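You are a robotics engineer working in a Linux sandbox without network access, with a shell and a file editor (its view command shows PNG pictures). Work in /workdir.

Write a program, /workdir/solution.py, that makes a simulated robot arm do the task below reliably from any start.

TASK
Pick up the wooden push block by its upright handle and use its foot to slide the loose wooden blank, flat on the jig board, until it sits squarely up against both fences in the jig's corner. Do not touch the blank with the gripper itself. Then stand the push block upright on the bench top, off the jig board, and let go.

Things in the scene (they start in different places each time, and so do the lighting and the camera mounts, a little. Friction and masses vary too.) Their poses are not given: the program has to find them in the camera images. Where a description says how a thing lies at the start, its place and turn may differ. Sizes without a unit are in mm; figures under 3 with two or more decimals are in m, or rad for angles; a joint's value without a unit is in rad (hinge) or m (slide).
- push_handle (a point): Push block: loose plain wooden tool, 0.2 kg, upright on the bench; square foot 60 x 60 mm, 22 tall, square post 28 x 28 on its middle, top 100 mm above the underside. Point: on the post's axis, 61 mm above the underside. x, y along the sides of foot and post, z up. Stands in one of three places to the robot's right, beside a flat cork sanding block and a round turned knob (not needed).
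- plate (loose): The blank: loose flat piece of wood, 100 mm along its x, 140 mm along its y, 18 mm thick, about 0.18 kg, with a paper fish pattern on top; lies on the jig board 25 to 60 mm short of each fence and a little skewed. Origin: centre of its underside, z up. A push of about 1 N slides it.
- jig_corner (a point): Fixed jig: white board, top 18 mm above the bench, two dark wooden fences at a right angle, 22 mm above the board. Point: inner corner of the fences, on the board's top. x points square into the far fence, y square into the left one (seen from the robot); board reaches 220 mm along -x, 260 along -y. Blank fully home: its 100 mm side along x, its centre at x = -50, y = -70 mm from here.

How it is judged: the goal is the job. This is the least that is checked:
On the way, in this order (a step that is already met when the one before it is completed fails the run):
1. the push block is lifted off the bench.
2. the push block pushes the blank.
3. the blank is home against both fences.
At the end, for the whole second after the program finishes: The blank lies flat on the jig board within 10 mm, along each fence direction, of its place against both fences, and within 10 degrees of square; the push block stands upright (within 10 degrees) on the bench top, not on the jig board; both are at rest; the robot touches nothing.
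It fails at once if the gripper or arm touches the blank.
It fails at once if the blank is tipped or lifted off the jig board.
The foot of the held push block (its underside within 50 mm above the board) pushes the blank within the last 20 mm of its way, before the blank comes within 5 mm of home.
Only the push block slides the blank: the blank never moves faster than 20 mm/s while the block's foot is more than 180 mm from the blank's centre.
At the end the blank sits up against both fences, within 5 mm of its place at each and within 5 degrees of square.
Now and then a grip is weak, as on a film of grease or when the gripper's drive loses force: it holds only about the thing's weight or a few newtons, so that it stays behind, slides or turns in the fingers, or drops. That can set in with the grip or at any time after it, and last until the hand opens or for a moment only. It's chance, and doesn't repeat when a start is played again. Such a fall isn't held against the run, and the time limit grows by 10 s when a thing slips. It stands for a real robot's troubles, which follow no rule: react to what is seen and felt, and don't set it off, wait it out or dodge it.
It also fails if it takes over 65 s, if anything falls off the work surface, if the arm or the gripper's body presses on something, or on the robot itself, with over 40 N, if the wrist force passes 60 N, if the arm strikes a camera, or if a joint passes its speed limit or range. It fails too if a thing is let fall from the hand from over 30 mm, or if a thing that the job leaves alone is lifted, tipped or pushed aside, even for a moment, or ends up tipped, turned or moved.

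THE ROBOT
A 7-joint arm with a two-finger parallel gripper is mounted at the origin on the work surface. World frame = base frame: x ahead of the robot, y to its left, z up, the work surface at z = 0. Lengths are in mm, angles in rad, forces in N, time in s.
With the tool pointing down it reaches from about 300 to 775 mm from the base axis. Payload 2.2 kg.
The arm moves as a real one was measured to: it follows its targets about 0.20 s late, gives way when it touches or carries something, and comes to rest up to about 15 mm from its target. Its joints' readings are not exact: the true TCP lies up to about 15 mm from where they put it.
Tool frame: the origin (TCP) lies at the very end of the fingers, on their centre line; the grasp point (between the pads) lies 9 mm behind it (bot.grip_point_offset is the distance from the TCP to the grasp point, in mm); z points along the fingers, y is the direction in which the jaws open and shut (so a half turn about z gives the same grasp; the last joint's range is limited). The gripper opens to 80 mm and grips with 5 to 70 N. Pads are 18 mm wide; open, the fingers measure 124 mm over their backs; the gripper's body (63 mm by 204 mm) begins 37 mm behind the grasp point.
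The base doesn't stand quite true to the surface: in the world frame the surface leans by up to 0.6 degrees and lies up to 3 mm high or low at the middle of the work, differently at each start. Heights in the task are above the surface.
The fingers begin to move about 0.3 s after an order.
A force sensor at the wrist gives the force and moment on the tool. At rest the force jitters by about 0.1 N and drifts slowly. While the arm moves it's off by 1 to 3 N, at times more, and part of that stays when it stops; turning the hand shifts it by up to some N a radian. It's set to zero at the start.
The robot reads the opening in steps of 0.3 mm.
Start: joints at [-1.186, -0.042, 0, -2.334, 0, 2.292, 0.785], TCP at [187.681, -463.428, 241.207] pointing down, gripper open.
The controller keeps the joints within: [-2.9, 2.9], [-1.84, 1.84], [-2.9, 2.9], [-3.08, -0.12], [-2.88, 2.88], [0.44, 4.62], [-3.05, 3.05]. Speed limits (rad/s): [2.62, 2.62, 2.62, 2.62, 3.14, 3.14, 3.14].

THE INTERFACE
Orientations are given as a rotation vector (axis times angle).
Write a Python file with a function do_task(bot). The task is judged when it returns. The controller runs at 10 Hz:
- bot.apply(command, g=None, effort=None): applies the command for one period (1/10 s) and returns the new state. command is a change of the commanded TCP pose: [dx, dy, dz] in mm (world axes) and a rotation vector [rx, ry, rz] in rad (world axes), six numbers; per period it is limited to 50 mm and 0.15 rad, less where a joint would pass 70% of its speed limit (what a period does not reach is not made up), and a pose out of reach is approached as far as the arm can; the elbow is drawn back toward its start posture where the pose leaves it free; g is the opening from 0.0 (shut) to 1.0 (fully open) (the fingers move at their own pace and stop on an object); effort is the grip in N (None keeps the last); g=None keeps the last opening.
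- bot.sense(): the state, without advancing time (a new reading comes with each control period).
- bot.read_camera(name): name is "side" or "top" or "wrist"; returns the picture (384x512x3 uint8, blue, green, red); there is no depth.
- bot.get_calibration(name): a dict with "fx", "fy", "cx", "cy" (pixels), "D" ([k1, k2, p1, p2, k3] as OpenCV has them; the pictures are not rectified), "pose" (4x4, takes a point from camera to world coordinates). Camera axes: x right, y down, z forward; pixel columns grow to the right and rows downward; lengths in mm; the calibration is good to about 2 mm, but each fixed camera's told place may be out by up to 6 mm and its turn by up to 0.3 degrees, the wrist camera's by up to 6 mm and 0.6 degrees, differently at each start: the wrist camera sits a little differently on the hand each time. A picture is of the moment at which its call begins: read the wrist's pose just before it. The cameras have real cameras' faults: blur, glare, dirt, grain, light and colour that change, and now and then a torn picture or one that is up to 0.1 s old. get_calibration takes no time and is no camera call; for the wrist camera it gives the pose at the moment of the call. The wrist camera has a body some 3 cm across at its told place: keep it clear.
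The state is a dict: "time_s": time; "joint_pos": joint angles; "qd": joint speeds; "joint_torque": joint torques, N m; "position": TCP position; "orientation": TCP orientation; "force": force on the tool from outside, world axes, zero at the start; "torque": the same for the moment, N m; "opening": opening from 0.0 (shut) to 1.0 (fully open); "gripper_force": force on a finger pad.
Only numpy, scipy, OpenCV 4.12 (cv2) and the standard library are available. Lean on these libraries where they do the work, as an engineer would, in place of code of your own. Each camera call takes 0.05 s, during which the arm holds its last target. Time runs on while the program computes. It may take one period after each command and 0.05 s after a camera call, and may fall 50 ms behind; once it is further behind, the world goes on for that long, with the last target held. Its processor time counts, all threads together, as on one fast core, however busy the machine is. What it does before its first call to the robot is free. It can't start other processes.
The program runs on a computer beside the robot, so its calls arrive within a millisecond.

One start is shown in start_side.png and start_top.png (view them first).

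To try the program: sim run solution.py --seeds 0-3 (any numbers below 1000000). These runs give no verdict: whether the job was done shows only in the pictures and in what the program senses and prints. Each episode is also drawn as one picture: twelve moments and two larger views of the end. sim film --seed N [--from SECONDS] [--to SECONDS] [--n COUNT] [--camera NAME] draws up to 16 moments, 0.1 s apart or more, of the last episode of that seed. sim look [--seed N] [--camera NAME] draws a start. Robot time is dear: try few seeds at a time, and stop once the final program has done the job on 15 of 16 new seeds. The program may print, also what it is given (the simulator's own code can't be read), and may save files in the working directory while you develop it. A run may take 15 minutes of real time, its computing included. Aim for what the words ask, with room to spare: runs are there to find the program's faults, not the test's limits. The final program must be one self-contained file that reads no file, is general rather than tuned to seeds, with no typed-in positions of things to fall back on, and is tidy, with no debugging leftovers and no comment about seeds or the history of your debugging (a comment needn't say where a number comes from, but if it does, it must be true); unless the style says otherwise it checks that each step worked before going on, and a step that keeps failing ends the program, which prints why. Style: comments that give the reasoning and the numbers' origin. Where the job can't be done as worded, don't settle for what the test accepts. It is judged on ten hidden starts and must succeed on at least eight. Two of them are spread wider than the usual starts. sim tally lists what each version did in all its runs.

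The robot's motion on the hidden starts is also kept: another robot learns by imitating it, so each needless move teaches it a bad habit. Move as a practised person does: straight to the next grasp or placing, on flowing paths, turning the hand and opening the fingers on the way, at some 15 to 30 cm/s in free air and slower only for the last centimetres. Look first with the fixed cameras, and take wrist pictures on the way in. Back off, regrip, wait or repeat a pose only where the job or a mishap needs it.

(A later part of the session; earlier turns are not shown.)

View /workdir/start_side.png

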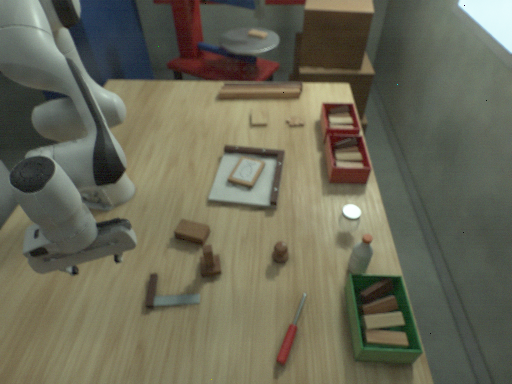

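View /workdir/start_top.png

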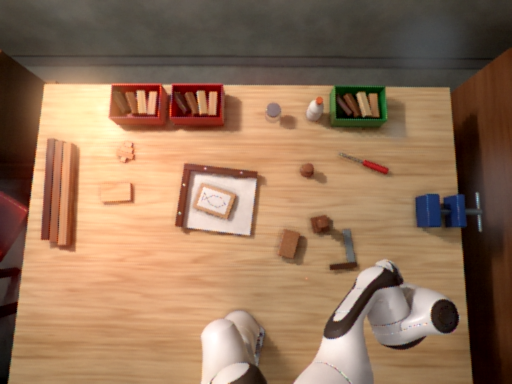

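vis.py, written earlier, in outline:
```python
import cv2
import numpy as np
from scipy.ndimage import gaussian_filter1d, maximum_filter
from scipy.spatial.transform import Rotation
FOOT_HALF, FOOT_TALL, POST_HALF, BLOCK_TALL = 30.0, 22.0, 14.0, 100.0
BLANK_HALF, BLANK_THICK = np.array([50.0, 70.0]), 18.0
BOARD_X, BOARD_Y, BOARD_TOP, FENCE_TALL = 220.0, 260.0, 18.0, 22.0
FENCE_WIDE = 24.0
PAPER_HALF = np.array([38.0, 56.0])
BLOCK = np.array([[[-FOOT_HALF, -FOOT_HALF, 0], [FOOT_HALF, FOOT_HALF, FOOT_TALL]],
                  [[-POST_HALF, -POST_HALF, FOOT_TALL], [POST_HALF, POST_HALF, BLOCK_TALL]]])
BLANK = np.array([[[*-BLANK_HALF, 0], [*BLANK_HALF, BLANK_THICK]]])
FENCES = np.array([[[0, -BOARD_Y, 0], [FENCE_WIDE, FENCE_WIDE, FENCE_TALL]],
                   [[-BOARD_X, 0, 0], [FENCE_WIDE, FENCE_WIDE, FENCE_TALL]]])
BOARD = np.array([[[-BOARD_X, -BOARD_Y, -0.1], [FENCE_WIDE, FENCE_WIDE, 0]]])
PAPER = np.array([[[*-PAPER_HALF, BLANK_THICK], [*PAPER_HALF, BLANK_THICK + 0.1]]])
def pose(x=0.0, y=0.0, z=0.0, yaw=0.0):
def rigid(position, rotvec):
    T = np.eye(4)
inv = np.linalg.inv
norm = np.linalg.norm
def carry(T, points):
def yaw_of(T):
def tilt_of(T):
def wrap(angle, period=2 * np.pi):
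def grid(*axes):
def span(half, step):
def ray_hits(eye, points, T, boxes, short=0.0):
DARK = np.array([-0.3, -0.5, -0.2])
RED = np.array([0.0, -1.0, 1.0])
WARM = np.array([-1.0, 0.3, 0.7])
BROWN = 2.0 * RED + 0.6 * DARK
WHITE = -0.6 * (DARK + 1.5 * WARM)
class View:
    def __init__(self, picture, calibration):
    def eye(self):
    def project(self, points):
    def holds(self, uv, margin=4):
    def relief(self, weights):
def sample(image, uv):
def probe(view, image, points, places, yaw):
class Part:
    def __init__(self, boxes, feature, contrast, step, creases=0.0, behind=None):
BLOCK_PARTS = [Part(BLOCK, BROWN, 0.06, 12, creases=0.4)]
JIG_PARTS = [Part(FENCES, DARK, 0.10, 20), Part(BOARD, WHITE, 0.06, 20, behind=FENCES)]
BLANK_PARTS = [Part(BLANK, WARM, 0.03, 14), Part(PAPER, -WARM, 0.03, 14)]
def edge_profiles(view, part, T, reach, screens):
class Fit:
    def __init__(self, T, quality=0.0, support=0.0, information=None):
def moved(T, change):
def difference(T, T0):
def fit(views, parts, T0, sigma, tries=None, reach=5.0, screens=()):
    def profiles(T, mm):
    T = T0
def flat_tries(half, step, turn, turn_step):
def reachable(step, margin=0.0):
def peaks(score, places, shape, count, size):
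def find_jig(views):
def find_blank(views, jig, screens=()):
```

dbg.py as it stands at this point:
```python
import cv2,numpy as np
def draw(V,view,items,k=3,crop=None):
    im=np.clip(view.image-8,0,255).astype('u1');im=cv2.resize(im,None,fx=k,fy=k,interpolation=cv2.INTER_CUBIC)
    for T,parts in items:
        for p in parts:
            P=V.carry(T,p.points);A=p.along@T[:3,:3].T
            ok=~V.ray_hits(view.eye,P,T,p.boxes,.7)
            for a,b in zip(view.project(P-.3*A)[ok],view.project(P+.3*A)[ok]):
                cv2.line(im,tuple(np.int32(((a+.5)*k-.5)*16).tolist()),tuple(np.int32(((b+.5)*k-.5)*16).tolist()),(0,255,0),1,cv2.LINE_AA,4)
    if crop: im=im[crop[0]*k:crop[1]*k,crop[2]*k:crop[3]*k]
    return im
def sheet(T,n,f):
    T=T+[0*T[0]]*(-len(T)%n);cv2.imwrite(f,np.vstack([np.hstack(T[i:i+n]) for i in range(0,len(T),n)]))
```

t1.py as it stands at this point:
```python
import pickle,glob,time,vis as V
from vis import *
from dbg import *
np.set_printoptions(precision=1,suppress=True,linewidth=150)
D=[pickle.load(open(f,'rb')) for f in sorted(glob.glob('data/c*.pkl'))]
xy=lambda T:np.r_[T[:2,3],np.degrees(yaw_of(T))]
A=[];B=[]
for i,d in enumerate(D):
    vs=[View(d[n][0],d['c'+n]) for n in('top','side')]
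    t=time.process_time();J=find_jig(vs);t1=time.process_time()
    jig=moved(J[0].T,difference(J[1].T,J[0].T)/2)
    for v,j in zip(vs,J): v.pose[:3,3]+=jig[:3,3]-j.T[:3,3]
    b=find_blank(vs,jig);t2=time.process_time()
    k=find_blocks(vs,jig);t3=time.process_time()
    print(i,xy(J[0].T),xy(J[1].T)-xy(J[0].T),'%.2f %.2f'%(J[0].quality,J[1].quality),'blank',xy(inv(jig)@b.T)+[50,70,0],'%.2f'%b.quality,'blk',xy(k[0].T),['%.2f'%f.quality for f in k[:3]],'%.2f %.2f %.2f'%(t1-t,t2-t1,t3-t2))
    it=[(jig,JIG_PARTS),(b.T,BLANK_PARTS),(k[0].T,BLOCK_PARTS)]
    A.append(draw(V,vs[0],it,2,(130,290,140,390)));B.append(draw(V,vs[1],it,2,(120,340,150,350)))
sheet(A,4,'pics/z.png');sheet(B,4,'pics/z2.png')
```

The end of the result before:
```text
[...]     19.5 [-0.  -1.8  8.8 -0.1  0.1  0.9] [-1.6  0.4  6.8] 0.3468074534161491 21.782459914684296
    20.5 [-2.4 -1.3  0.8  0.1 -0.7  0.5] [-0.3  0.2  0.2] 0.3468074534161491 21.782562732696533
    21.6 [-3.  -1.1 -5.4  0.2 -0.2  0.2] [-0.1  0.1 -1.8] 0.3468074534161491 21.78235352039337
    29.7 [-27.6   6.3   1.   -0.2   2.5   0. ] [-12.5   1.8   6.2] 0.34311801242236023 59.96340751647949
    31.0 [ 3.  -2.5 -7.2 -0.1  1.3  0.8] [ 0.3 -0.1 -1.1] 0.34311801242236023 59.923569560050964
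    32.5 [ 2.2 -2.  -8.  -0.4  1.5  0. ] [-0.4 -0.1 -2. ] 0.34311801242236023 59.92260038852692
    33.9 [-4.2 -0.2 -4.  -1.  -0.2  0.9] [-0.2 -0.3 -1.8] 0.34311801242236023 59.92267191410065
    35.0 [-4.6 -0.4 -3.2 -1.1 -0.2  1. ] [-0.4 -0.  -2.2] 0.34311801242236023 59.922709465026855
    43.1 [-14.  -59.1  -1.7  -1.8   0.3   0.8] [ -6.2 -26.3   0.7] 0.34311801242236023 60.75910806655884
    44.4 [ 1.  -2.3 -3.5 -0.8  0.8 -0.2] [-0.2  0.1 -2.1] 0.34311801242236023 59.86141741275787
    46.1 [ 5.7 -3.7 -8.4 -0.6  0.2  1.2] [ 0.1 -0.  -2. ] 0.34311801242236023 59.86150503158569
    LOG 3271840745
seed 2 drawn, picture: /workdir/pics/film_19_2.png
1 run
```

View /workdir/pics/film_19_2.png

```bash
cd /workdir; python3 -c "import matplotlib; print(matplotlib.__version__)"; cat > t2.py <<'E'
import pickle,sys
from vis import *
from dbg import *
np.set_printoptions(precision=1,suppress=True,linewidth=170)
L=pickle.load(open('logs/3271840745.pkl','rb'))
T=[]
for n,s,c,p in L['pics']:
    if n=='wrist':
        p=p.copy();cv2.putText(p,'%d %.1f'%(len(T),s['time_s']),(5,20),0,.7,(0,0,255),2);T.append(p)
sheet([T[i] for i in (0,1,2,4,5,6,7,8,11,14,16,17,19,23,len(T)-3,len(T)-1)],4,'pics/z.png')
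c=L['s0']['position'].copy()
for i,(d,g,s) in enumerate(L['steps']):
    c+=d[:3]
    if s['time_s']<11.3 or 17<s['time_s']<19.5 or 21.5<s['time_s']<31 and i%2 or 35<s['time_s']<43.5 and i%2:print('%.2f'%s['time_s'],c,s['position']-c,s['force'],'%.1f %.1f'%(s['opening']*80,s['gripper_force']),s['torque']*10)
E
python3 t2.py
```

View /workdir/pics/z.png

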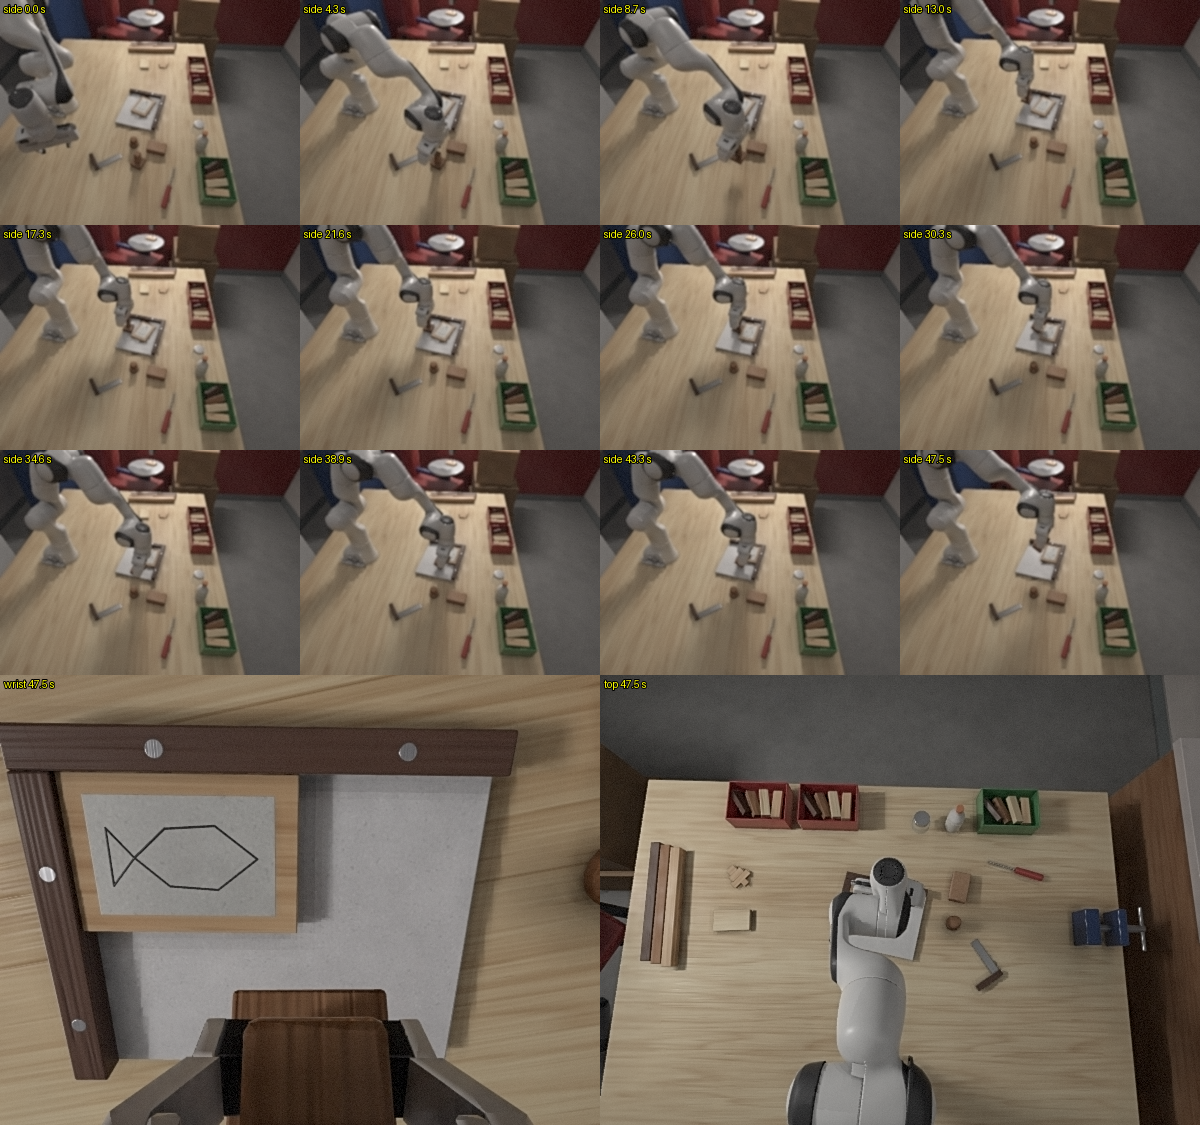

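```text
0.52 [ 190.6 -462.7  240.4] [-2.8 -0.8  0.8] [-0.  -0.1 -0. ] 80.0 0.0 [-0.1  0.   0. ]
0.62 [ 198.6 -460.3  238.1] [-10.4  -3.1   3.1] [-0.3 -0.  -0.1] 80.0 0.0 [-0.2  0.4  0. ]
0.72 [ 211.2 -456.4  234.5] [-20.   -5.7   6.3] [-0.5 -0.5  0.6] 80.0 0.0 [-0.4  0.8 -0. ]
0.82 [ 227.6 -451.4  229.7] [-28.9  -7.2   9.3] [-0.6 -0.7  1.1] 73.8 0.0 [-0.5  0.8  0. ]
0.92 [ 247.3 -445.4  224. ] [-36.   -7.6  11.9] [-0.7 -1.1  0.3] 64.3 0.0 [-0.3  0.6  0. ]
1.02 [ 269.6 -438.5  217.6] [-41.3  -7.5  13.7] [-0.3 -0.6  0.9] 60.5 0.0 [-0.4  0.4  0.1]
1.12 [ 293.8 -431.1  210.6] [-45.5  -6.5  14.6] [-0.1 -0.4  0.6] 60.2 0.0 [-0.1  0.4  0. ]
1.22 [ 319.4 -423.3  203.2] [-48.7  -5.3  15.5] [-1.2 -1.1  0.2] 59.9 0.0 [-0.   0.3 -0. ]
1.32 [ 345.5 -415.2  195.6] [-50.7  -4.3  16.6] [-0.7 -1.6 -0.6] 59.9 0.0 [-0.1  0.2  0. ]
1.42 [ 371.7 -407.2  188.1] [-51.8  -3.5  17.6] [ 0.6 -1.2 -2.3] 59.9 0.0 [-0.  0.  0.]
1.52 [ 397.2 -399.4  180.7] [-52.2  -2.8  18.2] [ 1.   0.4 -0.7] 59.9 0.0 [-0.2  0.   0. ]
1.62 [ 421.5 -392.   173.7] [-51.4  -1.9  18.3] [ 0.6  0.2 -0.8] 59.9 0.0 [-0.  -0.1 -0. ]
1.72 [ 443.8 -385.1  167.2] [-49.3  -0.8  17.8] [ 0.4 -0.7 -1.3] 59.9 0.0 [ 0.  -0.2  0. ]
1.82 [ 463.4 -379.1  161.5] [-45.8   0.5  16.6] [ 0.7  0.8 -1. ] 59.9 0.0 [ 0.1 -0.4 -0. ]
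1.92 [ 479.9 -374.1  156.8] [-40.7   1.8  14.8] [-0.6 -0.3  1.1] 59.9 0.0 [ 0.1 -0.3 -0.1]
2.02 [ 492.4 -370.2  153.2] [-34.    3.2  12.3] [-0.5  0.9 -0.3] 59.9 0.0 [ 0.2 -0.4  0.1]
2.12 [ 500.4 -367.8  150.8] [-25.7   4.8   9.1] [ 0.4  0.5 -0.7] 59.9 0.0 [ 0.  -0.5  0.1]
2.22 [ 503.3 -366.9  150. ] [-15.7   6.9   5.2] [ 0.5  0.7 -0.6] 59.9 0.0 [ 0.1 -0.6  0. ]
2.32 [ 503.3 -366.9  150. ] [-7.   8.6  1.7] [ 0.7  0.3 -0.2] 59.9 0.0 [ 0.1 -0.5  0. ]
2.42 [ 503.3 -366.9  150. ] [-2.8  8.6 -0.3] [0.2 0.3 0. ] 59.9 0.0 [ 0.2 -0.4  0. ]
2.52 [ 503.3 -366.9  150. ] [-1.9  7.1 -1.1] [ 0.2  0.  -0.4] 59.9 0.0 [-0.  -0.1 -0. ]
2.62 [ 503.3 -366.9  150. ] [-2.2  5.3 -1. ] [-0.1 -0.   0. ] 59.9 0.0 [-0.1  0.2  0. ]
2.72 [ 503.3 -366.9  150. ] [-2.5  4.2 -0.8] [ 0.  -0.2  0.1] 59.9 0.0 [-0.1  0.2  0. ]
2.82 [ 503.3 -366.9  150. ] [-2.6  3.8 -0.9] [ 0.1 -0.1  0.1] 59.9 0.0 [-0.1  0.2  0. ]
2.97 [ 502.3 -367.9  146.5] [-1.6  4.7  2.5] [ 0.1  0.  -0. ] 59.9 0.0 [ 0.2 -0.  -0. ]
3.07 [ 499.9 -370.3  137.8] [ 0.5  6.9 10.7] [0.1 0.1 0.3] 59.9 0.0 [ 0.2 -0.2  0. ]
3.17 [ 496.7 -373.4  126.4] [ 1.9  9.1 19.4] [0.6 0.2 0.8] 59.9 0.0 [ 0.2 -0.3  0. ]
3.27 [ 493.6 -376.6  115.1] [ 2.  10.3 24.4] [-0.  -0.1  0.5] 59.9 0.0 [ 0.2 -0.1  0. ]
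3.37 [ 491.1 -379.   106.3] [ 1.4  9.3 23.4] [-0.  -0.4  0.6] 59.9 0.0 [ 0.  -0.2  0. ]
3.47 [ 490.2 -380.   102.8] [-0.7  6.9 15.5] [-0.7 -0.1  0.3] 59.9 0.0 [-0.2 -0.1  0.1]
3.57 [ 490.2 -380.   102.8] [-3.4  4.4  5.5] [-0.1  0.3 -0.3] 59.9 0.0 [-0.3 -0.1  0. ]
3.67 [ 490.2 -380.   102.8] [-4.9  3.4 -0.5] [-0.3 -0.8 -0.5] 59.9 0.0 [-0.1 -0.2  0. ]
3.77 [ 490.2 -380.   102.8] [-5.   3.3 -2. ] [-0.4  0.  -0.2] 59.9 0.0 [-0.1 -0.1 -0.1]
3.87 [ 490.2 -380.   102.8] [-4.4  3.5 -1.9] [-0.  -0.   0.5] 59.9 0.0 [-0.1 -0.4 -0. ]
3.97 [ 490.2 -380.   102.8] [-3.9  3.8 -1.7] [0.  0.  0.2] 59.9 0.0 [ 0.  -0.3  0.1]
4.07 [ 490.2 -380.   102.8] [-3.8  3.8 -1.7] [ 0.4 -0.2  0.1] 59.9 0.0 [ 0.  -0.4  0. ]
4.22 [ 490.2 -380.   100.8] [-4.   3.4  0.2] [0.  0.  0.3] 59.9 0.0 [ 0.  -0.3 -0. ]
4.32 [ 490.4 -380.    95.6] [-4.2  3.1  5.5] [0.2 0.  0.3] 59.9 0.0 [ 0.1 -0.3  0.1]
4.42 [ 490.6 -380.    88.2] [-4.1  2.6 12.3] [ 0.1 -0.1  0.7] 59.9 0.0 [ 0.1 -0.2  0.1]
4.52 [ 490.8 -380.    79.7] [-3.8  2.2 17.8] [-0.5  0.2  1.3] 59.9 0.0 [ 0.  -0.3 -0. ]
4.62 [ 491.  -379.9   71.3] [-3.6  1.9 20.1] [ 0.2 -0.5  1.1] 59.9 0.0 [ 0.2 -0.2  0. ]
4.72 [ 491.2 -379.9   63.9] [-3.5  2.  19. ] [ 0.6 -0.3  0.9] 59.9 0.0 [ 0.1 -0.2  0.1]
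4.82 [ 491.3 -379.9   58.6] [-3.6  2.2 15. ] [ 0.6  0.7 -0.1] 59.9 0.0 [ 0.1 -0.2  0.1]
4.92 [ 491.4 -379.9   56.7] [-3.9  2.5  8.6] [-0.1 -0.4 -0.6] 59.9 0.0 [ 0.1 -0.2  0. ]
5.02 [ 491.4 -379.9   56.7] [-4.3  2.7  2.7] [-0.2  0.2 -0.9] 59.9 0.0 [ 0.1 -0.  -0. ]
5.12 [ 491.4 -379.9   56.7] [-4.5  2.9 -0.2] [ 0.  -0.4 -0.6] 59.9 0.0 [ 0.2 -0.1 -0. ]
5.22 [ 491.4 -379.9   56.7] [-4.5  2.9 -0.6] [-0.1 -0.3  0.2] 59.9 0.0 [0. 0. 0.]
5.32 [ 491.4 -379.9   56.7] [-4.3  2.9 -0.6] [ 0.1 -0.1  0. ] 59.9 0.0 [ 0.1 -0.   0. ]
5.42 [ 491.4 -379.9   56.7] [-4.2  2.9 -0.6] [-0.2 -0.   0.3] 59.9 0.0 [ 0.1 -0.  -0. ]
5.52 [ 491.4 -379.9   56.7] [-4.2  3.  -0.6] [-0.2 -0.1  0.4] 59.9 0.0 [ 0.1 -0.  -0. ]
5.67 [ 491.4 -379.8   56.5] [-4.2  2.9 -0.5] [-0.1 -0.2  0.2] 59.9 0.0 [ 0.1 -0.1 -0. ]
5.77 [ 491.5 -379.6   56.1] [-4.3  2.6 -0.1] [-0.1 -0.3  0.5] 59.9 0.0 [ 0.1 -0.   0. ]
5.87 [ 491.6 -379.3   55.7] [-4.3  2.5  0.3] [-0.2 -0.3  0.4] 59.9 0.0 [0.1 0.1 0. ]
5.97 [ 491.7 -379.2   55.5] [-4.2  2.6  0.5] [-0.3  0.1  0.4] 59.9 0.0 [ 0.1  0.1 -0.1]
6.07 [ 491.7 -379.2   55.5] [-4.1  2.7  0.5] [-0.2  0.1  0.4] 59.9 0.0 [0. 0. 0.]
6.17 [ 491.7 -379.2   55.5] [-4.   2.8  0.5] [-0.1  0.1  0.3] 59.9 0.0 [ 0.  0. -0.]
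6.27 [ 491.7 -379.2   55.5] [-4.   2.8  0.4] [ 0.1 -0.1  0.3] 59.9 0.0 [ 0. -0. -0.]
6.37 [ 491.7 -379.2   55.5] [-4.   2.8  0.4] [0.1 0.  0.2] 59.9 0.0 [ 0.1 -0.  -0. ]
6.47 [ 491.7 -379.2   55.5] [-4.   2.8  0.4] [ 0.  -0.   0.2] 59.9 0.0 [ 0.1 -0.   0. ]
6.57 [ 491.7 -379.2   55.5] [-4.   2.8  0.4] [-0.   0.   0.1] 59.9 0.0 [ 0.1 -0.1  0.1]
6.72 [ 491.7 -379.2   55.5] [-4.   2.8  0.4] [0.1 0.  0.2] 59.9 0.0 [0.1 0.1 0. ]
6.82 [ 491.7 -379.2   55.5] [-4.   2.8  0.4] [0.1 0.  0.2] 59.9 0.0 [0.  0.1 0.1]
6.92 [ 491.7 -379.2   55.5] [-4.   2.8  0.4] [0.1 0.  0.3] 59.9 0.0 [ 0.1  0.1 -0.1]
7.02 [ 491.7 -379.2   55.5] [-4.   2.8  0.3] [ 0.1 -0.1  0.3] 53.7 0.0 [0.1 0.1 0. ]
7.12 [ 491.7 -379.2   55.5] [-4.   2.8  0.3] [-0.  -0.   0.2] 44.3 0.0 [0.  0.1 0. ]
7.22 [ 491.7 -379.2   55.5] [-4.   2.8  0.3] [0.2 0.7 0.4] 34.5 0.3 [ 1.6 -0.3 -0.5]
7.32 [ 491.7 -379.2   55.5] [-3.7  3.1  0.4] [-0.6  0.6  2.2] 27.4 59.9 [ 1.4  0.8 -0.1]
7.42 [ 491.7 -379.2   55.5] [-3.7  3.1  0.3] [-0.4  0.6  1.6] 27.4 59.9 [ 0.7  1.3 -0.1]
7.52 [ 491.7 -379.2   55.5] [-3.7  3.1  0.3] [-0.6  0.7  1.9] 27.4 59.9 [ 0.9  1.4 -0.1]
7.62 [ 491.7 -379.2   55.5] [-3.7  3.2  0.3] [-0.7  0.7  2.2] 27.4 59.9 [ 1.2  1.7 -0.1]
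7.72 [ 491.7 -379.2   55.5] [-3.7  3.1  0.3] [-0.8  0.9  2.2] 27.4 59.9 [ 1.3  1.8 -0.1]
7.87 [ 491.7 -379.2   59.4] [-3.7  3.1 -3.5] [-0.9  0.8  2. ] 27.4 59.9 [ 1.1  1.8 -0.1]
7.97 [ 491.7 -379.2   69.6] [ -3.6   3.  -13.6] [-0.3  0.2 -0.4] 27.4 59.9 [ 0.5  0.9 -0. ]
8.07 [ 491.7 -379.2   84. ] [ -3.2   2.5 -27.5] [-0.4  0.5 -2.1] 27.4 59.9 [ 0.3  0.4 -0. ]
8.17 [ 491.7 -379.2  100.5] [ -1.7   1.  -40.2] [ 0.1 -0.6 -3.2] 27.4 59.9 [0.2 0.1 0. ]
8.27 [ 491.7 -379.2  117. ] [ -0.1  -0.7 -46.9] [-0.5 -0.1 -3.4] 27.4 59.9 [ 0.3  0.3 -0.1]
8.37 [ 491.7 -379.2  131.5] [  1.3  -2.  -46. ] [-0.2 -0.2 -2.5] 27.4 59.9 [0.2 0.3 0.1]
8.47 [ 491.7 -379.2  141.7] [  2.2  -3.  -38.4] [ 1.  -1.1 -1.9] 27.4 59.9 [0.2 0.2 0. ]
8.57 [ 491.7 -379.2  145.5] [  2.6  -3.3 -25.6] [ 0.4 -0.4 -1.8] 27.4 59.9 [ 0.3  0.3 -0. ]
8.67 [ 491.7 -379.2  145.5] [  2.9  -3.2 -13.3] [ 0.4  0.3 -1.2] 27.4 59.9 [ 0.3  0.4 -0. ]
8.77 [ 491.7 -379.2  145.5] [ 3.  -3.1 -7.2] [ 0.  -0.2 -1.5] 27.4 59.9 [0.5 0.4 0. ]
8.87 [ 491.7 -379.2  145.5] [ 2.9 -2.9 -6.3] [ 0.5 -0.2 -2.2] 27.4 59.9 [0.4 0.3 0.1]
8.97 [ 491.7 -379.2  145.5] [ 2.6 -2.8 -6.5] [ 0.4 -0.1 -2.3] 27.4 59.9 [0.4 0.3 0. ]
9.07 [ 491.7 -379.2  145.5] [ 2.4 -2.8 -6.5] [ 0.4 -0.2 -2.2] 27.4 59.9 [0.4 0.4 0.1]
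9.17 [ 491.7 -379.2  145.5] [ 2.4 -2.9 -6.6] [ 0.3 -0.1 -2.2] 27.4 59.9 [0.4 0.4 0.1]
9.32 [ 490.7 -374.8  145.5] [ 3.4 -7.3 -6.5] [ 0.2 -0.3 -2.2] 27.4 59.9 [0.3 0.5 0.1]
9.42 [ 487.8 -362.3  145.4] [  6.3 -18.9  -6.9] [-0.1 -0.6 -1.6] 27.4 59.9 [-0.4  0.3 -0. ]
9.52 [ 483.3 -343.2  145.3] [ 10.3 -33.7  -8.8] [ 0.  -1.9 -2.3] 27.4 59.9 [-1.1 -0.  -0. ]
9.62 [ 477.6 -318.7  145.2] [ 14.1 -47.3 -11.5] [-0.2 -1.8 -2.5] 27.4 59.9 [-1.2  0.2 -0.1]
9.72 [ 471.  -290.3  145. ] [ 18.6 -58.  -13.3] [ 1.1 -2.  -1.8] 27.4 59.9 [-1.4 -0.1  0. ]
9.82 [ 463.8 -259.1  144.9] [ 23.3 -64.7 -14.1] [ 0.2 -2.3 -3.3] 27.4 59.9 [-1.1 -0.3  0.1]
9.92 [ 456.3 -226.7  144.7] [ 27.2 -67.6 -14.3] [-0.5 -1.5 -1.8] 27.4 59.9 [-0.9 -0.4  0.1]
10.02 [ 448.7 -194.2  144.5] [ 29.4 -67.1 -14. ] [-0.6  0.5 -0.6] 27.4 59.9 [-0.5 -0.5  0. ]
10.12 [ 441.5 -163.1  144.4] [ 29.9 -63.6 -13.6] [ 0.4 -1.  -2.7] 27.4 59.9 [-0.1 -0.5  0. ]
10.22 [ 434.9 -134.6  144.2] [ 28.7 -57.7 -13. ] [ 0.2 -0.3 -1.8] 27.4 45.0 [ 1.  -0.7 -0.3]
10.32 [ 429.2 -110.1  144.1] [ 25.9 -49.9 -12.3] [ 0.4 -0.1 -2.7] 27.7 22.0 [ 0.6 -0.6 -0. ]
10.42 [424.8 -91.  144. ] [ 21.9 -40.3 -11.6] [-0.6  0.3 -1.7] 27.7 21.8 [ 1.  -0.4  0. ]
10.52 [421.9 -78.6 143.9] [ 16.9 -28.6 -11. ] [ 0.3  1.6 -2.1] 27.7 21.8 [ 1.3 -0.2  0. ]
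10.62 [420.9 -74.1 143.9] [ 11.3 -15.1 -10.3] [ 0.3  1.6 -2.5] 27.7 21.8 [ 1.7 -0.3  0. ]
10.72 [420.9 -74.1 143.9] [ 6.5 -4.5 -9.4] [ 0.1  1.9 -2. ] 27.7 21.8 [ 1.8 -0.3  0. ]
10.82 [420.9 -74.1 143.9] [ 3.7 -0.7 -8.5] [-0.2  0.1 -1.9] 27.7 21.8 [ 1.1 -0.4  0.1]
10.92 [420.9 -74.1 143.9] [ 2.5 -0.7 -7.9] [-0.  -0.1 -1.8] 27.7 21.8 [ 0.6 -0.5 -0. ]
11.02 [420.9 -74.1 143.9] [ 2.1 -1.9 -7.7] [-0.  -0.4 -1.9] 27.7 21.8 [ 0.4 -0.6  0.1]
11.12 [420.9 -74.1 143.9] [ 2.  -2.8 -7.6] [-0.1 -0.  -1.8] 27.7 21.8 [ 0.2 -0.6  0. ]
11.22 [420.9 -74.1 143.9] [ 1.9 -3.1 -7.6] [ 0.1  0.1 -1.9] 27.7 21.8 [ 0.2 -0.6  0. ]
17.07 [394.3  32.8  76.8] [-0.3 -2.   5.5] [-0.2  0.   2. ] 27.7 21.8 [0.1 0.7 0. ]
17.17 [394.3  32.8  76.1] [-0.3 -2.   5.6] [-0.5 -0.2  2.1] 27.7 21.8 [0.1 0.5 0. ]
17.27 [394.3  32.8  75.4] [-0.3 -2.   5.7] [-0.1 -0.1  2.1] 27.7 21.8 [ 0.   0.4 -0. ]
17.37 [394.3  32.8  74.7] [-0.3 -2.   5.7] [-0.1  0.3  2.3] 27.7 21.8 [ 0.1  0.4 -0. ]
17.47 [394.3  32.8  74. ] [-0.3 -2.   5.7] [-0.1 -0.1  1.7] 27.7 21.8 [0.1 0.3 0.1]
17.57 [394.3  32.8  73.3] [-0.4 -1.9  5.7] [0.1 0.  2.1] 27.7 21.8 [0.1 0.2 0. ]
17.67 [394.3  32.8  72.6] [-0.4 -1.9  5.7] [-0.1 -0.1  2.1] 27.7 21.8 [0.2 0.2 0.1]
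17.77 [394.3  32.8  71.9] [-0.5 -1.9  5.7] [-0.1 -0.   2. ] 27.7 21.8 [ 0.1  0.2 -0.1]
17.87 [394.3  32.8  71.2] [-0.6 -1.8  5.8] [-0.   0.1  2.3] 27.7 21.8 [0.3 0.1 0. ]
17.97 [394.3  32.8  70.5] [-0.7 -1.8  5.8] [0.  0.  2.3] 27.7 21.8 [0.2 0.2 0. ]
18.07 [394.3  32.8  69.8] [-0.7 -1.8  5.8] [0.2 0.  2.6] 27.7 21.8 [0.2 0.2 0. ]
18.17 [394.3  32.8  69.1] [-0.8 -1.8  5.8] [0.4 0.1 2.5] 27.7 21.8 [ 0.3  0.2 -0. ]
18.27 [394.3  32.8  68.4] [-0.9 -1.7  5.8] [0.2 0.4 2.7] 27.7 21.8 [ 0.3  0.1 -0.1]
18.37 [394.3  32.8  67.7] [-0.9 -1.7  6. ] [-0.9  0.5  4.8] 27.7 21.8 [ 0.   2.2 -0. ]
18.47 [394.3  32.8  67. ] [-0.9 -1.7  6.7] [-1.1  0.4  4.8] 27.7 21.8 [-0.2  2.4 -0.2]
18.57 [394.3  32.8  66.3] [-0.9 -1.7  7.4] [-1.3  0.4  5. ] 27.7 21.8 [-0.1  2.9 -0. ]
18.67 [394.3  32.8  65.6] [-0.7 -1.8  8.1] [-1.1  0.1  5.7] 27.7 21.8 [-0.4  3.1  0. ]
18.77 [394.3  32.8  64.9] [-0.5 -1.8  8.8] [-1.2  0.3  6.2] 27.7 21.8 [-0.8  3.1 -0. ]
18.87 [394.3  32.8  64.9] [-0.2 -1.7  8.8] [-1.2  0.3  6.7] 27.7 21.8 [-1.1  3.3 -0.1]
18.97 [394.3  32.8  64.9] [-0.1 -1.8  8.8] [-1.3  0.5  6.5] 27.7 21.8 [-1.2  3.1 -0.1]
19.07 [394.3  32.8  64.9] [-0.1 -1.8  8.8] [-1.8  0.3  7. ] 27.7 21.8 [-0.9  3.8 -0.2]
19.17 [394.3  32.8  64.9] [-0.1 -1.8  8.8] [-1.7  0.4  6.8] 27.7 21.8 [-0.7  3.5 -0.2]
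19.27 [394.3  32.8  64.9] [-0.1 -1.8  8.8] [-1.7  0.4  6.8] 27.7 21.8 [-0.5  3.6 -0.2]
19.37 [394.3  32.8  64.9] [-0.  -1.8  8.8] [-1.7  0.4  6.8] 27.7 21.8 [-0.4  3.5 -0.3]
19.47 [394.3  32.8  64.9] [-0.1 -1.8  8.8] [-1.6  0.4  6.8] 27.7 21.8 [-0.4  3.5 -0.4]
21.57 [399.   31.6  81.1] [-3.  -1.1 -5.4] [-0.1  0.1 -1.8] 27.7 21.8 [ 0.4 -0.4 -0. ]
21.87 [402.9  30.8  81.1] [-6.3 -0.4 -5.1] [-0.  -0.4 -1.9] 27.7 21.8 [ 0.6 -0.1  0. ]
22.07 [406.8  30.   81.1] [-7.8 -0.1 -3.8] [ 0.3 -0.4 -1.8] 27.7 21.8 [ 0.5 -0.2  0. ]
22.27 [410.8  29.2  81.1] [-8.3  0.2 -2.2] [-0.1 -0.1 -1.7] 27.7 21.8 [ 0.5 -0.1 -0. ]
22.47 [414.7  28.4  81.1] [-8.6  0.5 -1.8] [-0.3 -0.5 -2.1] 27.7 21.8 [ 0.5 -0.2 -0. ]
22.67 [418.6  27.6  81.1] [-8.6  0.8 -1.8] [-0.2 -0.1 -2. ] 27.7 21.8 [ 0.5 -0.3  0. ]
22.92 [422.5  26.8  81.1] [-7.8  1.1 -1.8] [-0.3  0.  -1.1] 27.7 21.8 [ 0.6  0.4 -0.1]
23.12 [426.4  26.   81.1] [-8.9  1.6 -1.7] [-0.8 -0.2 -1.2] 27.7 21.8 [ 0.6  0.5 -0.1]
23.32 [430.4  25.2  81.1] [-9.1  1.9 -1.6] [-0.6  0.1 -1.4] 27.7 21.8 [ 0.7  0.5 -0.1]
23.52 [434.3  24.3  81.1] [-9.1  2.3 -1.6] [-0.8  0.  -1.2] 27.7 21.8 [ 0.6  0.5 -0.2]
23.72 [438.2  23.5  81.1] [-9.1  2.6 -1.6] [-0.6 -0.1 -1.1] 27.7 21.8 [ 0.7  0.5 -0.1]
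23.97 [442.1  22.7  81.1] [-8.3  2.8 -1.6] [-0.7 -0.1 -1.4] 27.7 21.8 [ 0.6  0.5 -0. ]
24.17 [446.   21.9  81.1] [-9.   3.2 -1.6] [-0.3  0.3 -1.3] 27.7 21.8 [ 0.5  0.7 -0.1]
24.37 [449.9  21.1  81.1] [-9.2  3.4 -1.6] [-0.6 -0.3 -1.4] 27.7 21.8 [ 0.5  0.5 -0. ]
24.57 [453.9  20.3  81.1] [-9.2  3.7 -1.6] [-0.3 -0.4 -1.1] 27.7 21.8 [ 0.6  0.6 -0.1]
24.77 [457.8  19.5  81.1] [-9.2  3.9 -1.5] [-0.7  0.2 -1.6] 27.7 21.8 [ 0.7  0.6 -0.1]
25.02 [461.7  18.7  81.1] [-8.4  4.1 -1.6] [-0.4  0.4 -1.3] 27.7 21.8 [0.7 0.6 0. ]
25.22 [465.6  17.9  81.1] [-9.1  4.3 -1.5] [-1.2  0.1 -0.3] 27.7 21.8 [0.6 2.3 0.2]
25.42 [469.5  17.1  81.1] [-10.    4.3  -0.6] [-1.6  0.1  0.1] 27.7 21.8 [0.6 2.9 0.2]
25.62 [473.4  16.2  81.1] [-10.3   4.    0.2] [-1.9 -0.1  0.8] 27.7 21.8 [0.6 3.3 0.3]
25.82 [477.4  15.4  81.1] [-10.4   4.    0.9] [-1.6  0.1  0.9] 27.7 21.8 [0.6 3.3 0.4]
26.07 [481.3  14.6  81.1] [-10.2   4.    1.4] [-2.9  0.8  1.9] 27.4 60.0 [3.  6.9 0.8]
26.27 [485.2  13.8  81.1] [-13.7   4.8   1.5] [-5.   0.2  2.8] 27.4 60.0 [ 2.5 10.7  1.1]
26.47 [489.1  13.   81.1] [-17.    5.4   1.6] [-6.5  0.6  3.6] 27.4 60.0 [ 3.7 15.   1.3]
26.67 [493.   12.2  81.1] [-20.4   6.    1.8] [-8.2  0.6  4.7] 27.4 60.0 [ 4.8 19.4  1.7]
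26.87 [496.9  11.4  81.1] [-23.7   6.7   2. ] [-10.1   1.1   5.6] 27.4 60.0 [ 5.6 23.7  2. ]
27.12 [500.9  10.6  81.1] [-27.    7.3   2.1] [-11.9   1.6   6.4] 27.4 60.0 [ 6.9 28.5  2.2]
27.32 [504.8   9.8  81.1] [-30.4   8.    2.3] [-13.2   2.2   7.1] 27.4 60.0 [ 8.  32.3  2.3]
27.52 [508.7   9.   81.1] [-33.7   8.7   2.4] [-14.7   2.5   7.7] 27.4 60.0 [ 9.2 36.6  2.5]
27.72 [512.6   8.2  81.1] [-37.1   9.3   2.5] [-16.3   3.1   9. ] 27.4 60.0 [10.1 41.3  2.6]
27.92 [516.5   7.3  81.1] [-40.4  10.    2.6] [-17.    3.    6.2] 27.4 60.0 [ 9.2 41.7  2.1]
28.17 [520.4   6.5  81.1] [-37.8   9.1   2.8] [-15.1   2.9   7.5] 27.4 60.0 [ 9.6 38.   2.7]
28.37 [524.4   5.7  81.1] [-36.4   8.6   2.7] [-14.1   2.3   8. ] 27.4 60.0 [ 9.  37.   2.7]
28.57 [528.3   4.9  81.1] [-35.4   8.2   2.6] [-13.6   1.8   7.4] 27.4 60.0 [ 7.4 36.2  2.6]
28.77 [532.2   4.1  81.1] [-34.5   7.9   2.1] [-13.    1.9   5.9] 27.4 60.0 [ 6.3 33.5  2. ]
28.97 [536.1   3.3  81.1] [-33.9   7.6   1.4] [-13.    1.8   5.3] 27.4 60.0 [ 5.9 33.1  2.3]
29.17 [536.1   3.3  81.1] [-29.3   6.6   0.9] [-12.2   1.6   6.5] 27.4 60.0 [ 6.6 32.4  2.2]
29.37 [536.1   3.3  81.1] [-27.6   6.4   0.9] [-12.4   1.9   6.1] 27.4 60.0 [ 7.1 32.2  2. ]
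29.57 [536.1   3.3  81.1] [-27.6   6.3   0.9] [-12.6   1.9   6.2] 27.4 60.0 [ 7.1 32.3  2. ]
29.92 [528.7   4.7  81.4] [-20.1   4.9   0.6] [-12.5   1.9   6.1] 27.4 60.0 [ 7.1 32.2  2. ]
30.12 [485.9  12.8  83.5] [21.5 -3.  -1.6] [-4.8  0.8  6.3] 27.4 59.9 [ 4.8 14.4  1. ]
30.32 [443.1  20.9  85.5] [51.  -9.1 -7. ] [ 3.6 -0.7  1.4] 27.4 59.9 [ 0.3 -5.2  0. ]
30.52 [435.7  22.3  85.9] [24.3 -4.7 -7.2] [-0.1  0.4  1.4] 27.4 59.9 [ 1.  -0.5  0. ]
30.72 [435.7  22.3  85.9] [ 5.2 -2.5 -7.2] [-0.9 -0.  -1. ] 27.4 59.9 [ 0.7 -0.5 -0. ]
30.92 [435.7  22.3  85.9] [ 3.1 -2.5 -7.2] [ 0.3 -0.  -1.1] 27.4 59.9 [ 0.6 -1.   0. ]
35.12 [ 512.2 -146.1   85.9] [-5.  -2.3 -3.2] [-0.4 -0.2 -2.1] 27.4 59.9 [ 0.  -0.7 -0. ]
35.37 [ 513.  -142.2   85.9] [-5.2 -4.2 -3.2] [-0.1 -0.2 -2.1] 27.4 59.9 [ 0.  -0.6 -0. ]
35.57 [ 513.8 -138.3   85.9] [-5.1 -4.9 -3.3] [-0.2 -0.  -2.4] 27.4 59.9 [ 0.1 -0.6  0. ]
35.77 [ 514.6 -134.3   85.9] [-5.  -5.2 -3.3] [ 0.2  0.  -2.1] 27.4 59.9 [-0.1 -0.6 -0. ]
35.97 [ 515.4 -130.4   85.9] [-4.8 -5.8 -3.3] [-0.  -0.2 -2.2] 27.4 59.9 [-0.  -0.6  0. ]
36.17 [ 516.2 -126.5   85.9] [-4.8 -6.4 -3.3] [-0.3  0.4 -2.1] 27.4 59.9 [-0.1 -0.7 -0. ]
36.42 [ 517.1 -122.6   85.9] [-4.6 -6.3 -3.3] [-0.5 -0.3 -2.2] 27.4 59.9 [-0.2 -0.5 -0. ]
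36.62 [ 517.9 -118.7   85.9] [-4.5 -6.6 -3.3] [-0.2 -0.4 -2.1] 27.4 59.9 [-0.1 -0.6 -0. ]
36.82 [ 518.7 -114.8   85.9] [-4.4 -6.5 -3.4] [ 0.3  0.1 -2. ] 27.4 59.9 [-0.  -0.6  0. ]
37.02 [ 519.5 -110.8   85.9] [-4.2 -6.4 -3.3] [ 0.  -0.  -1.7] 27.4 59.9 [-0.2 -0.5 -0. ]
37.22 [ 520.3 -106.9   85.9] [-4.2 -6.4 -3.3] [-0.1  0.1 -2.4] 27.4 59.9 [-0.2 -0.6 -0. ]
37.47 [ 521.1 -103.    85.9] [-4.  -6.  -3.3] [ 0.1 -0.  -2.3] 27.4 59.9 [-0.2 -0.6  0. ]
37.67 [521.9 -99.1  85.9] [-4.2 -6.5 -3.3] [-0.1 -0.1 -1.6] 27.4 59.9 [-0.2 -0.5 -0. ]
37.87 [522.7 -95.2  85.9] [-4.2 -6.8 -3.3] [ 0.1 -0.7 -1.5] 27.4 59.9 [-1.  -0.3  0.1]
38.07 [523.5 -91.3  85.9] [-4.3 -6.9 -3.3] [ 0.1 -0.5 -1.9] 27.4 59.9 [-0.9 -0.3  0.1]
38.27 [524.3 -87.3  85.9] [-4.4 -6.9 -3.3] [-0.5 -0.9 -1.9] 27.4 59.9 [-1.  -0.3  0.1]
38.52 [525.2 -83.4  85.9] [-4.4 -6.4 -3.3] [-0.2 -0.4 -2.3] 27.4 59.9 [-0.9 -0.4  0.1]
38.72 [526.  -79.5  85.9] [-4.7 -7.  -3.3] [-0.5 -0.3 -2. ] 27.4 59.9 [-1.  -0.3  0.1]
38.92 [526.8 -75.6  85.9] [-4.8 -6.8 -3.3] [-0.2 -0.4 -1.8] 27.4 59.9 [-1.  -0.4  0.1]
39.12 [527.6 -71.7  85.9] [-5.  -6.7 -3.3] [ 0.1 -0.6 -2.4] 27.4 59.9 [-0.9 -0.4  0.1]
39.32 [528.4 -67.8  85.9] [-5.2 -6.7 -3.3] [-0.3 -0.6 -2.1] 27.4 59.9 [-0.9 -0.4  0.1]
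39.57 [529.2 -63.8  85.9] [ -5.8 -10.2  -3.2] [-0.3 -3.8 -2.2] 27.4 59.9 [-9.1  0.1  0.9]
39.77 [530.  -59.9  85.9] [ -6.4 -13.9  -3.1] [-0.4 -5.8 -2.4] 27.4 59.9 [-14.7   0.4   1.4]
39.97 [530.8 -56.   85.9] [ -6.7 -17.7  -3.1] [-1.  -7.6 -2.4] 27.4 59.9 [-20.5   1.1   1.9]
40.17 [531.6 -52.1  85.9] [ -7.2 -21.5  -3.1] [-1.4 -9.6 -2.2] 27.4 60.0 [-25.2   2.6   2.8]
40.37 [532.4 -48.2  85.9] [ -7.9 -25.2  -3. ] [ -1.8 -11.3  -1.8] 27.4 60.0 [-29.7   4.2   3.5]
40.62 [533.2 -44.2  85.9] [ -8.6 -28.9  -2.9] [ -2.6 -12.6  -1. ] 27.4 60.1 [-33.4   6.1   4.1]
40.82 [534.1 -40.3  85.9] [ -9.2 -32.5  -2.8] [ -3.1 -14.   -1. ] 27.4 60.1 [-37.7   7.1   4.8]
41.02 [534.9 -36.4  85.9] [ -9.9 -36.1  -2.7] [ -3.1 -15.5  -0.9] 27.4 60.1 [-41.6   8.    5.3]
41.22 [535.7 -32.5  85.9] [-10.6 -39.7  -2.6] [ -3.7 -17.4  -0.7] 27.4 60.2 [-45.6   9.    5.8]
41.42 [536.5 -28.6  85.9] [-11.3 -43.4  -2.4] [ -4.  -18.9  -1. ] 27.4 60.2 [-49.7   9.9   6.2]
41.67 [537.3 -24.7  85.9] [-12.  -47.   -2.3] [ -4.3 -20.4  -0.8] 27.4 60.3 [-53.6  10.9   6.8]
41.87 [538.1 -20.7  85.9] [-12.7 -50.6  -2.2] [ -5.1 -22.   -0.8] 27.4 60.4 [-57.5  12.1   7.4]
42.07 [538.9 -16.8  85.9] [-13.4 -54.2  -2.1] [ -5.5 -23.1  -0.3] 27.4 60.4 [-61.5  13.3   7.9]
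42.27 [539.7 -12.9  85.9] [-13.9 -57.5  -1.9] [ -5.6 -25.    0.2] 27.4 60.7 [-65.1  14.5   8.3]
42.47 [540.1 -11.   85.9] [-14.2 -59.2  -1.8] [ -6.  -26.3   0.4] 27.4 60.8 [-68.7  15.7   8.9]
42.67 [540.1 -11.   85.9] [-14.1 -59.2  -1.8] [ -6.  -26.3   0.7] 27.4 60.8 [-68.5  15.6   8.9]
42.87 [540.1 -11.   85.9] [-14.1 -59.1  -1.8] [ -6.  -26.2   0.6] 27.4 60.8 [-68.3  15.8   8.8]
43.07 [540.1 -11.   85.9] [-14.  -59.1  -1.8] [ -6.2 -26.3   0.7] 27.4 60.8 [-68.2  15.7   8.8]
43.42 [534.6 -32.6  85.9] [ -8.6 -37.8  -1.9] [ -5.1 -22.2   0. ] 27.4 60.6 [-58.9  13.6   7.8]
Traceback (most recent call last):
  File "<string>", line 1, in <module>
    import matplotlib; print(matplotlib.__version__)
    ^^^^^^^^^^^^^^^^^
ModuleNotFoundError: No module named 'matplotlib'
```

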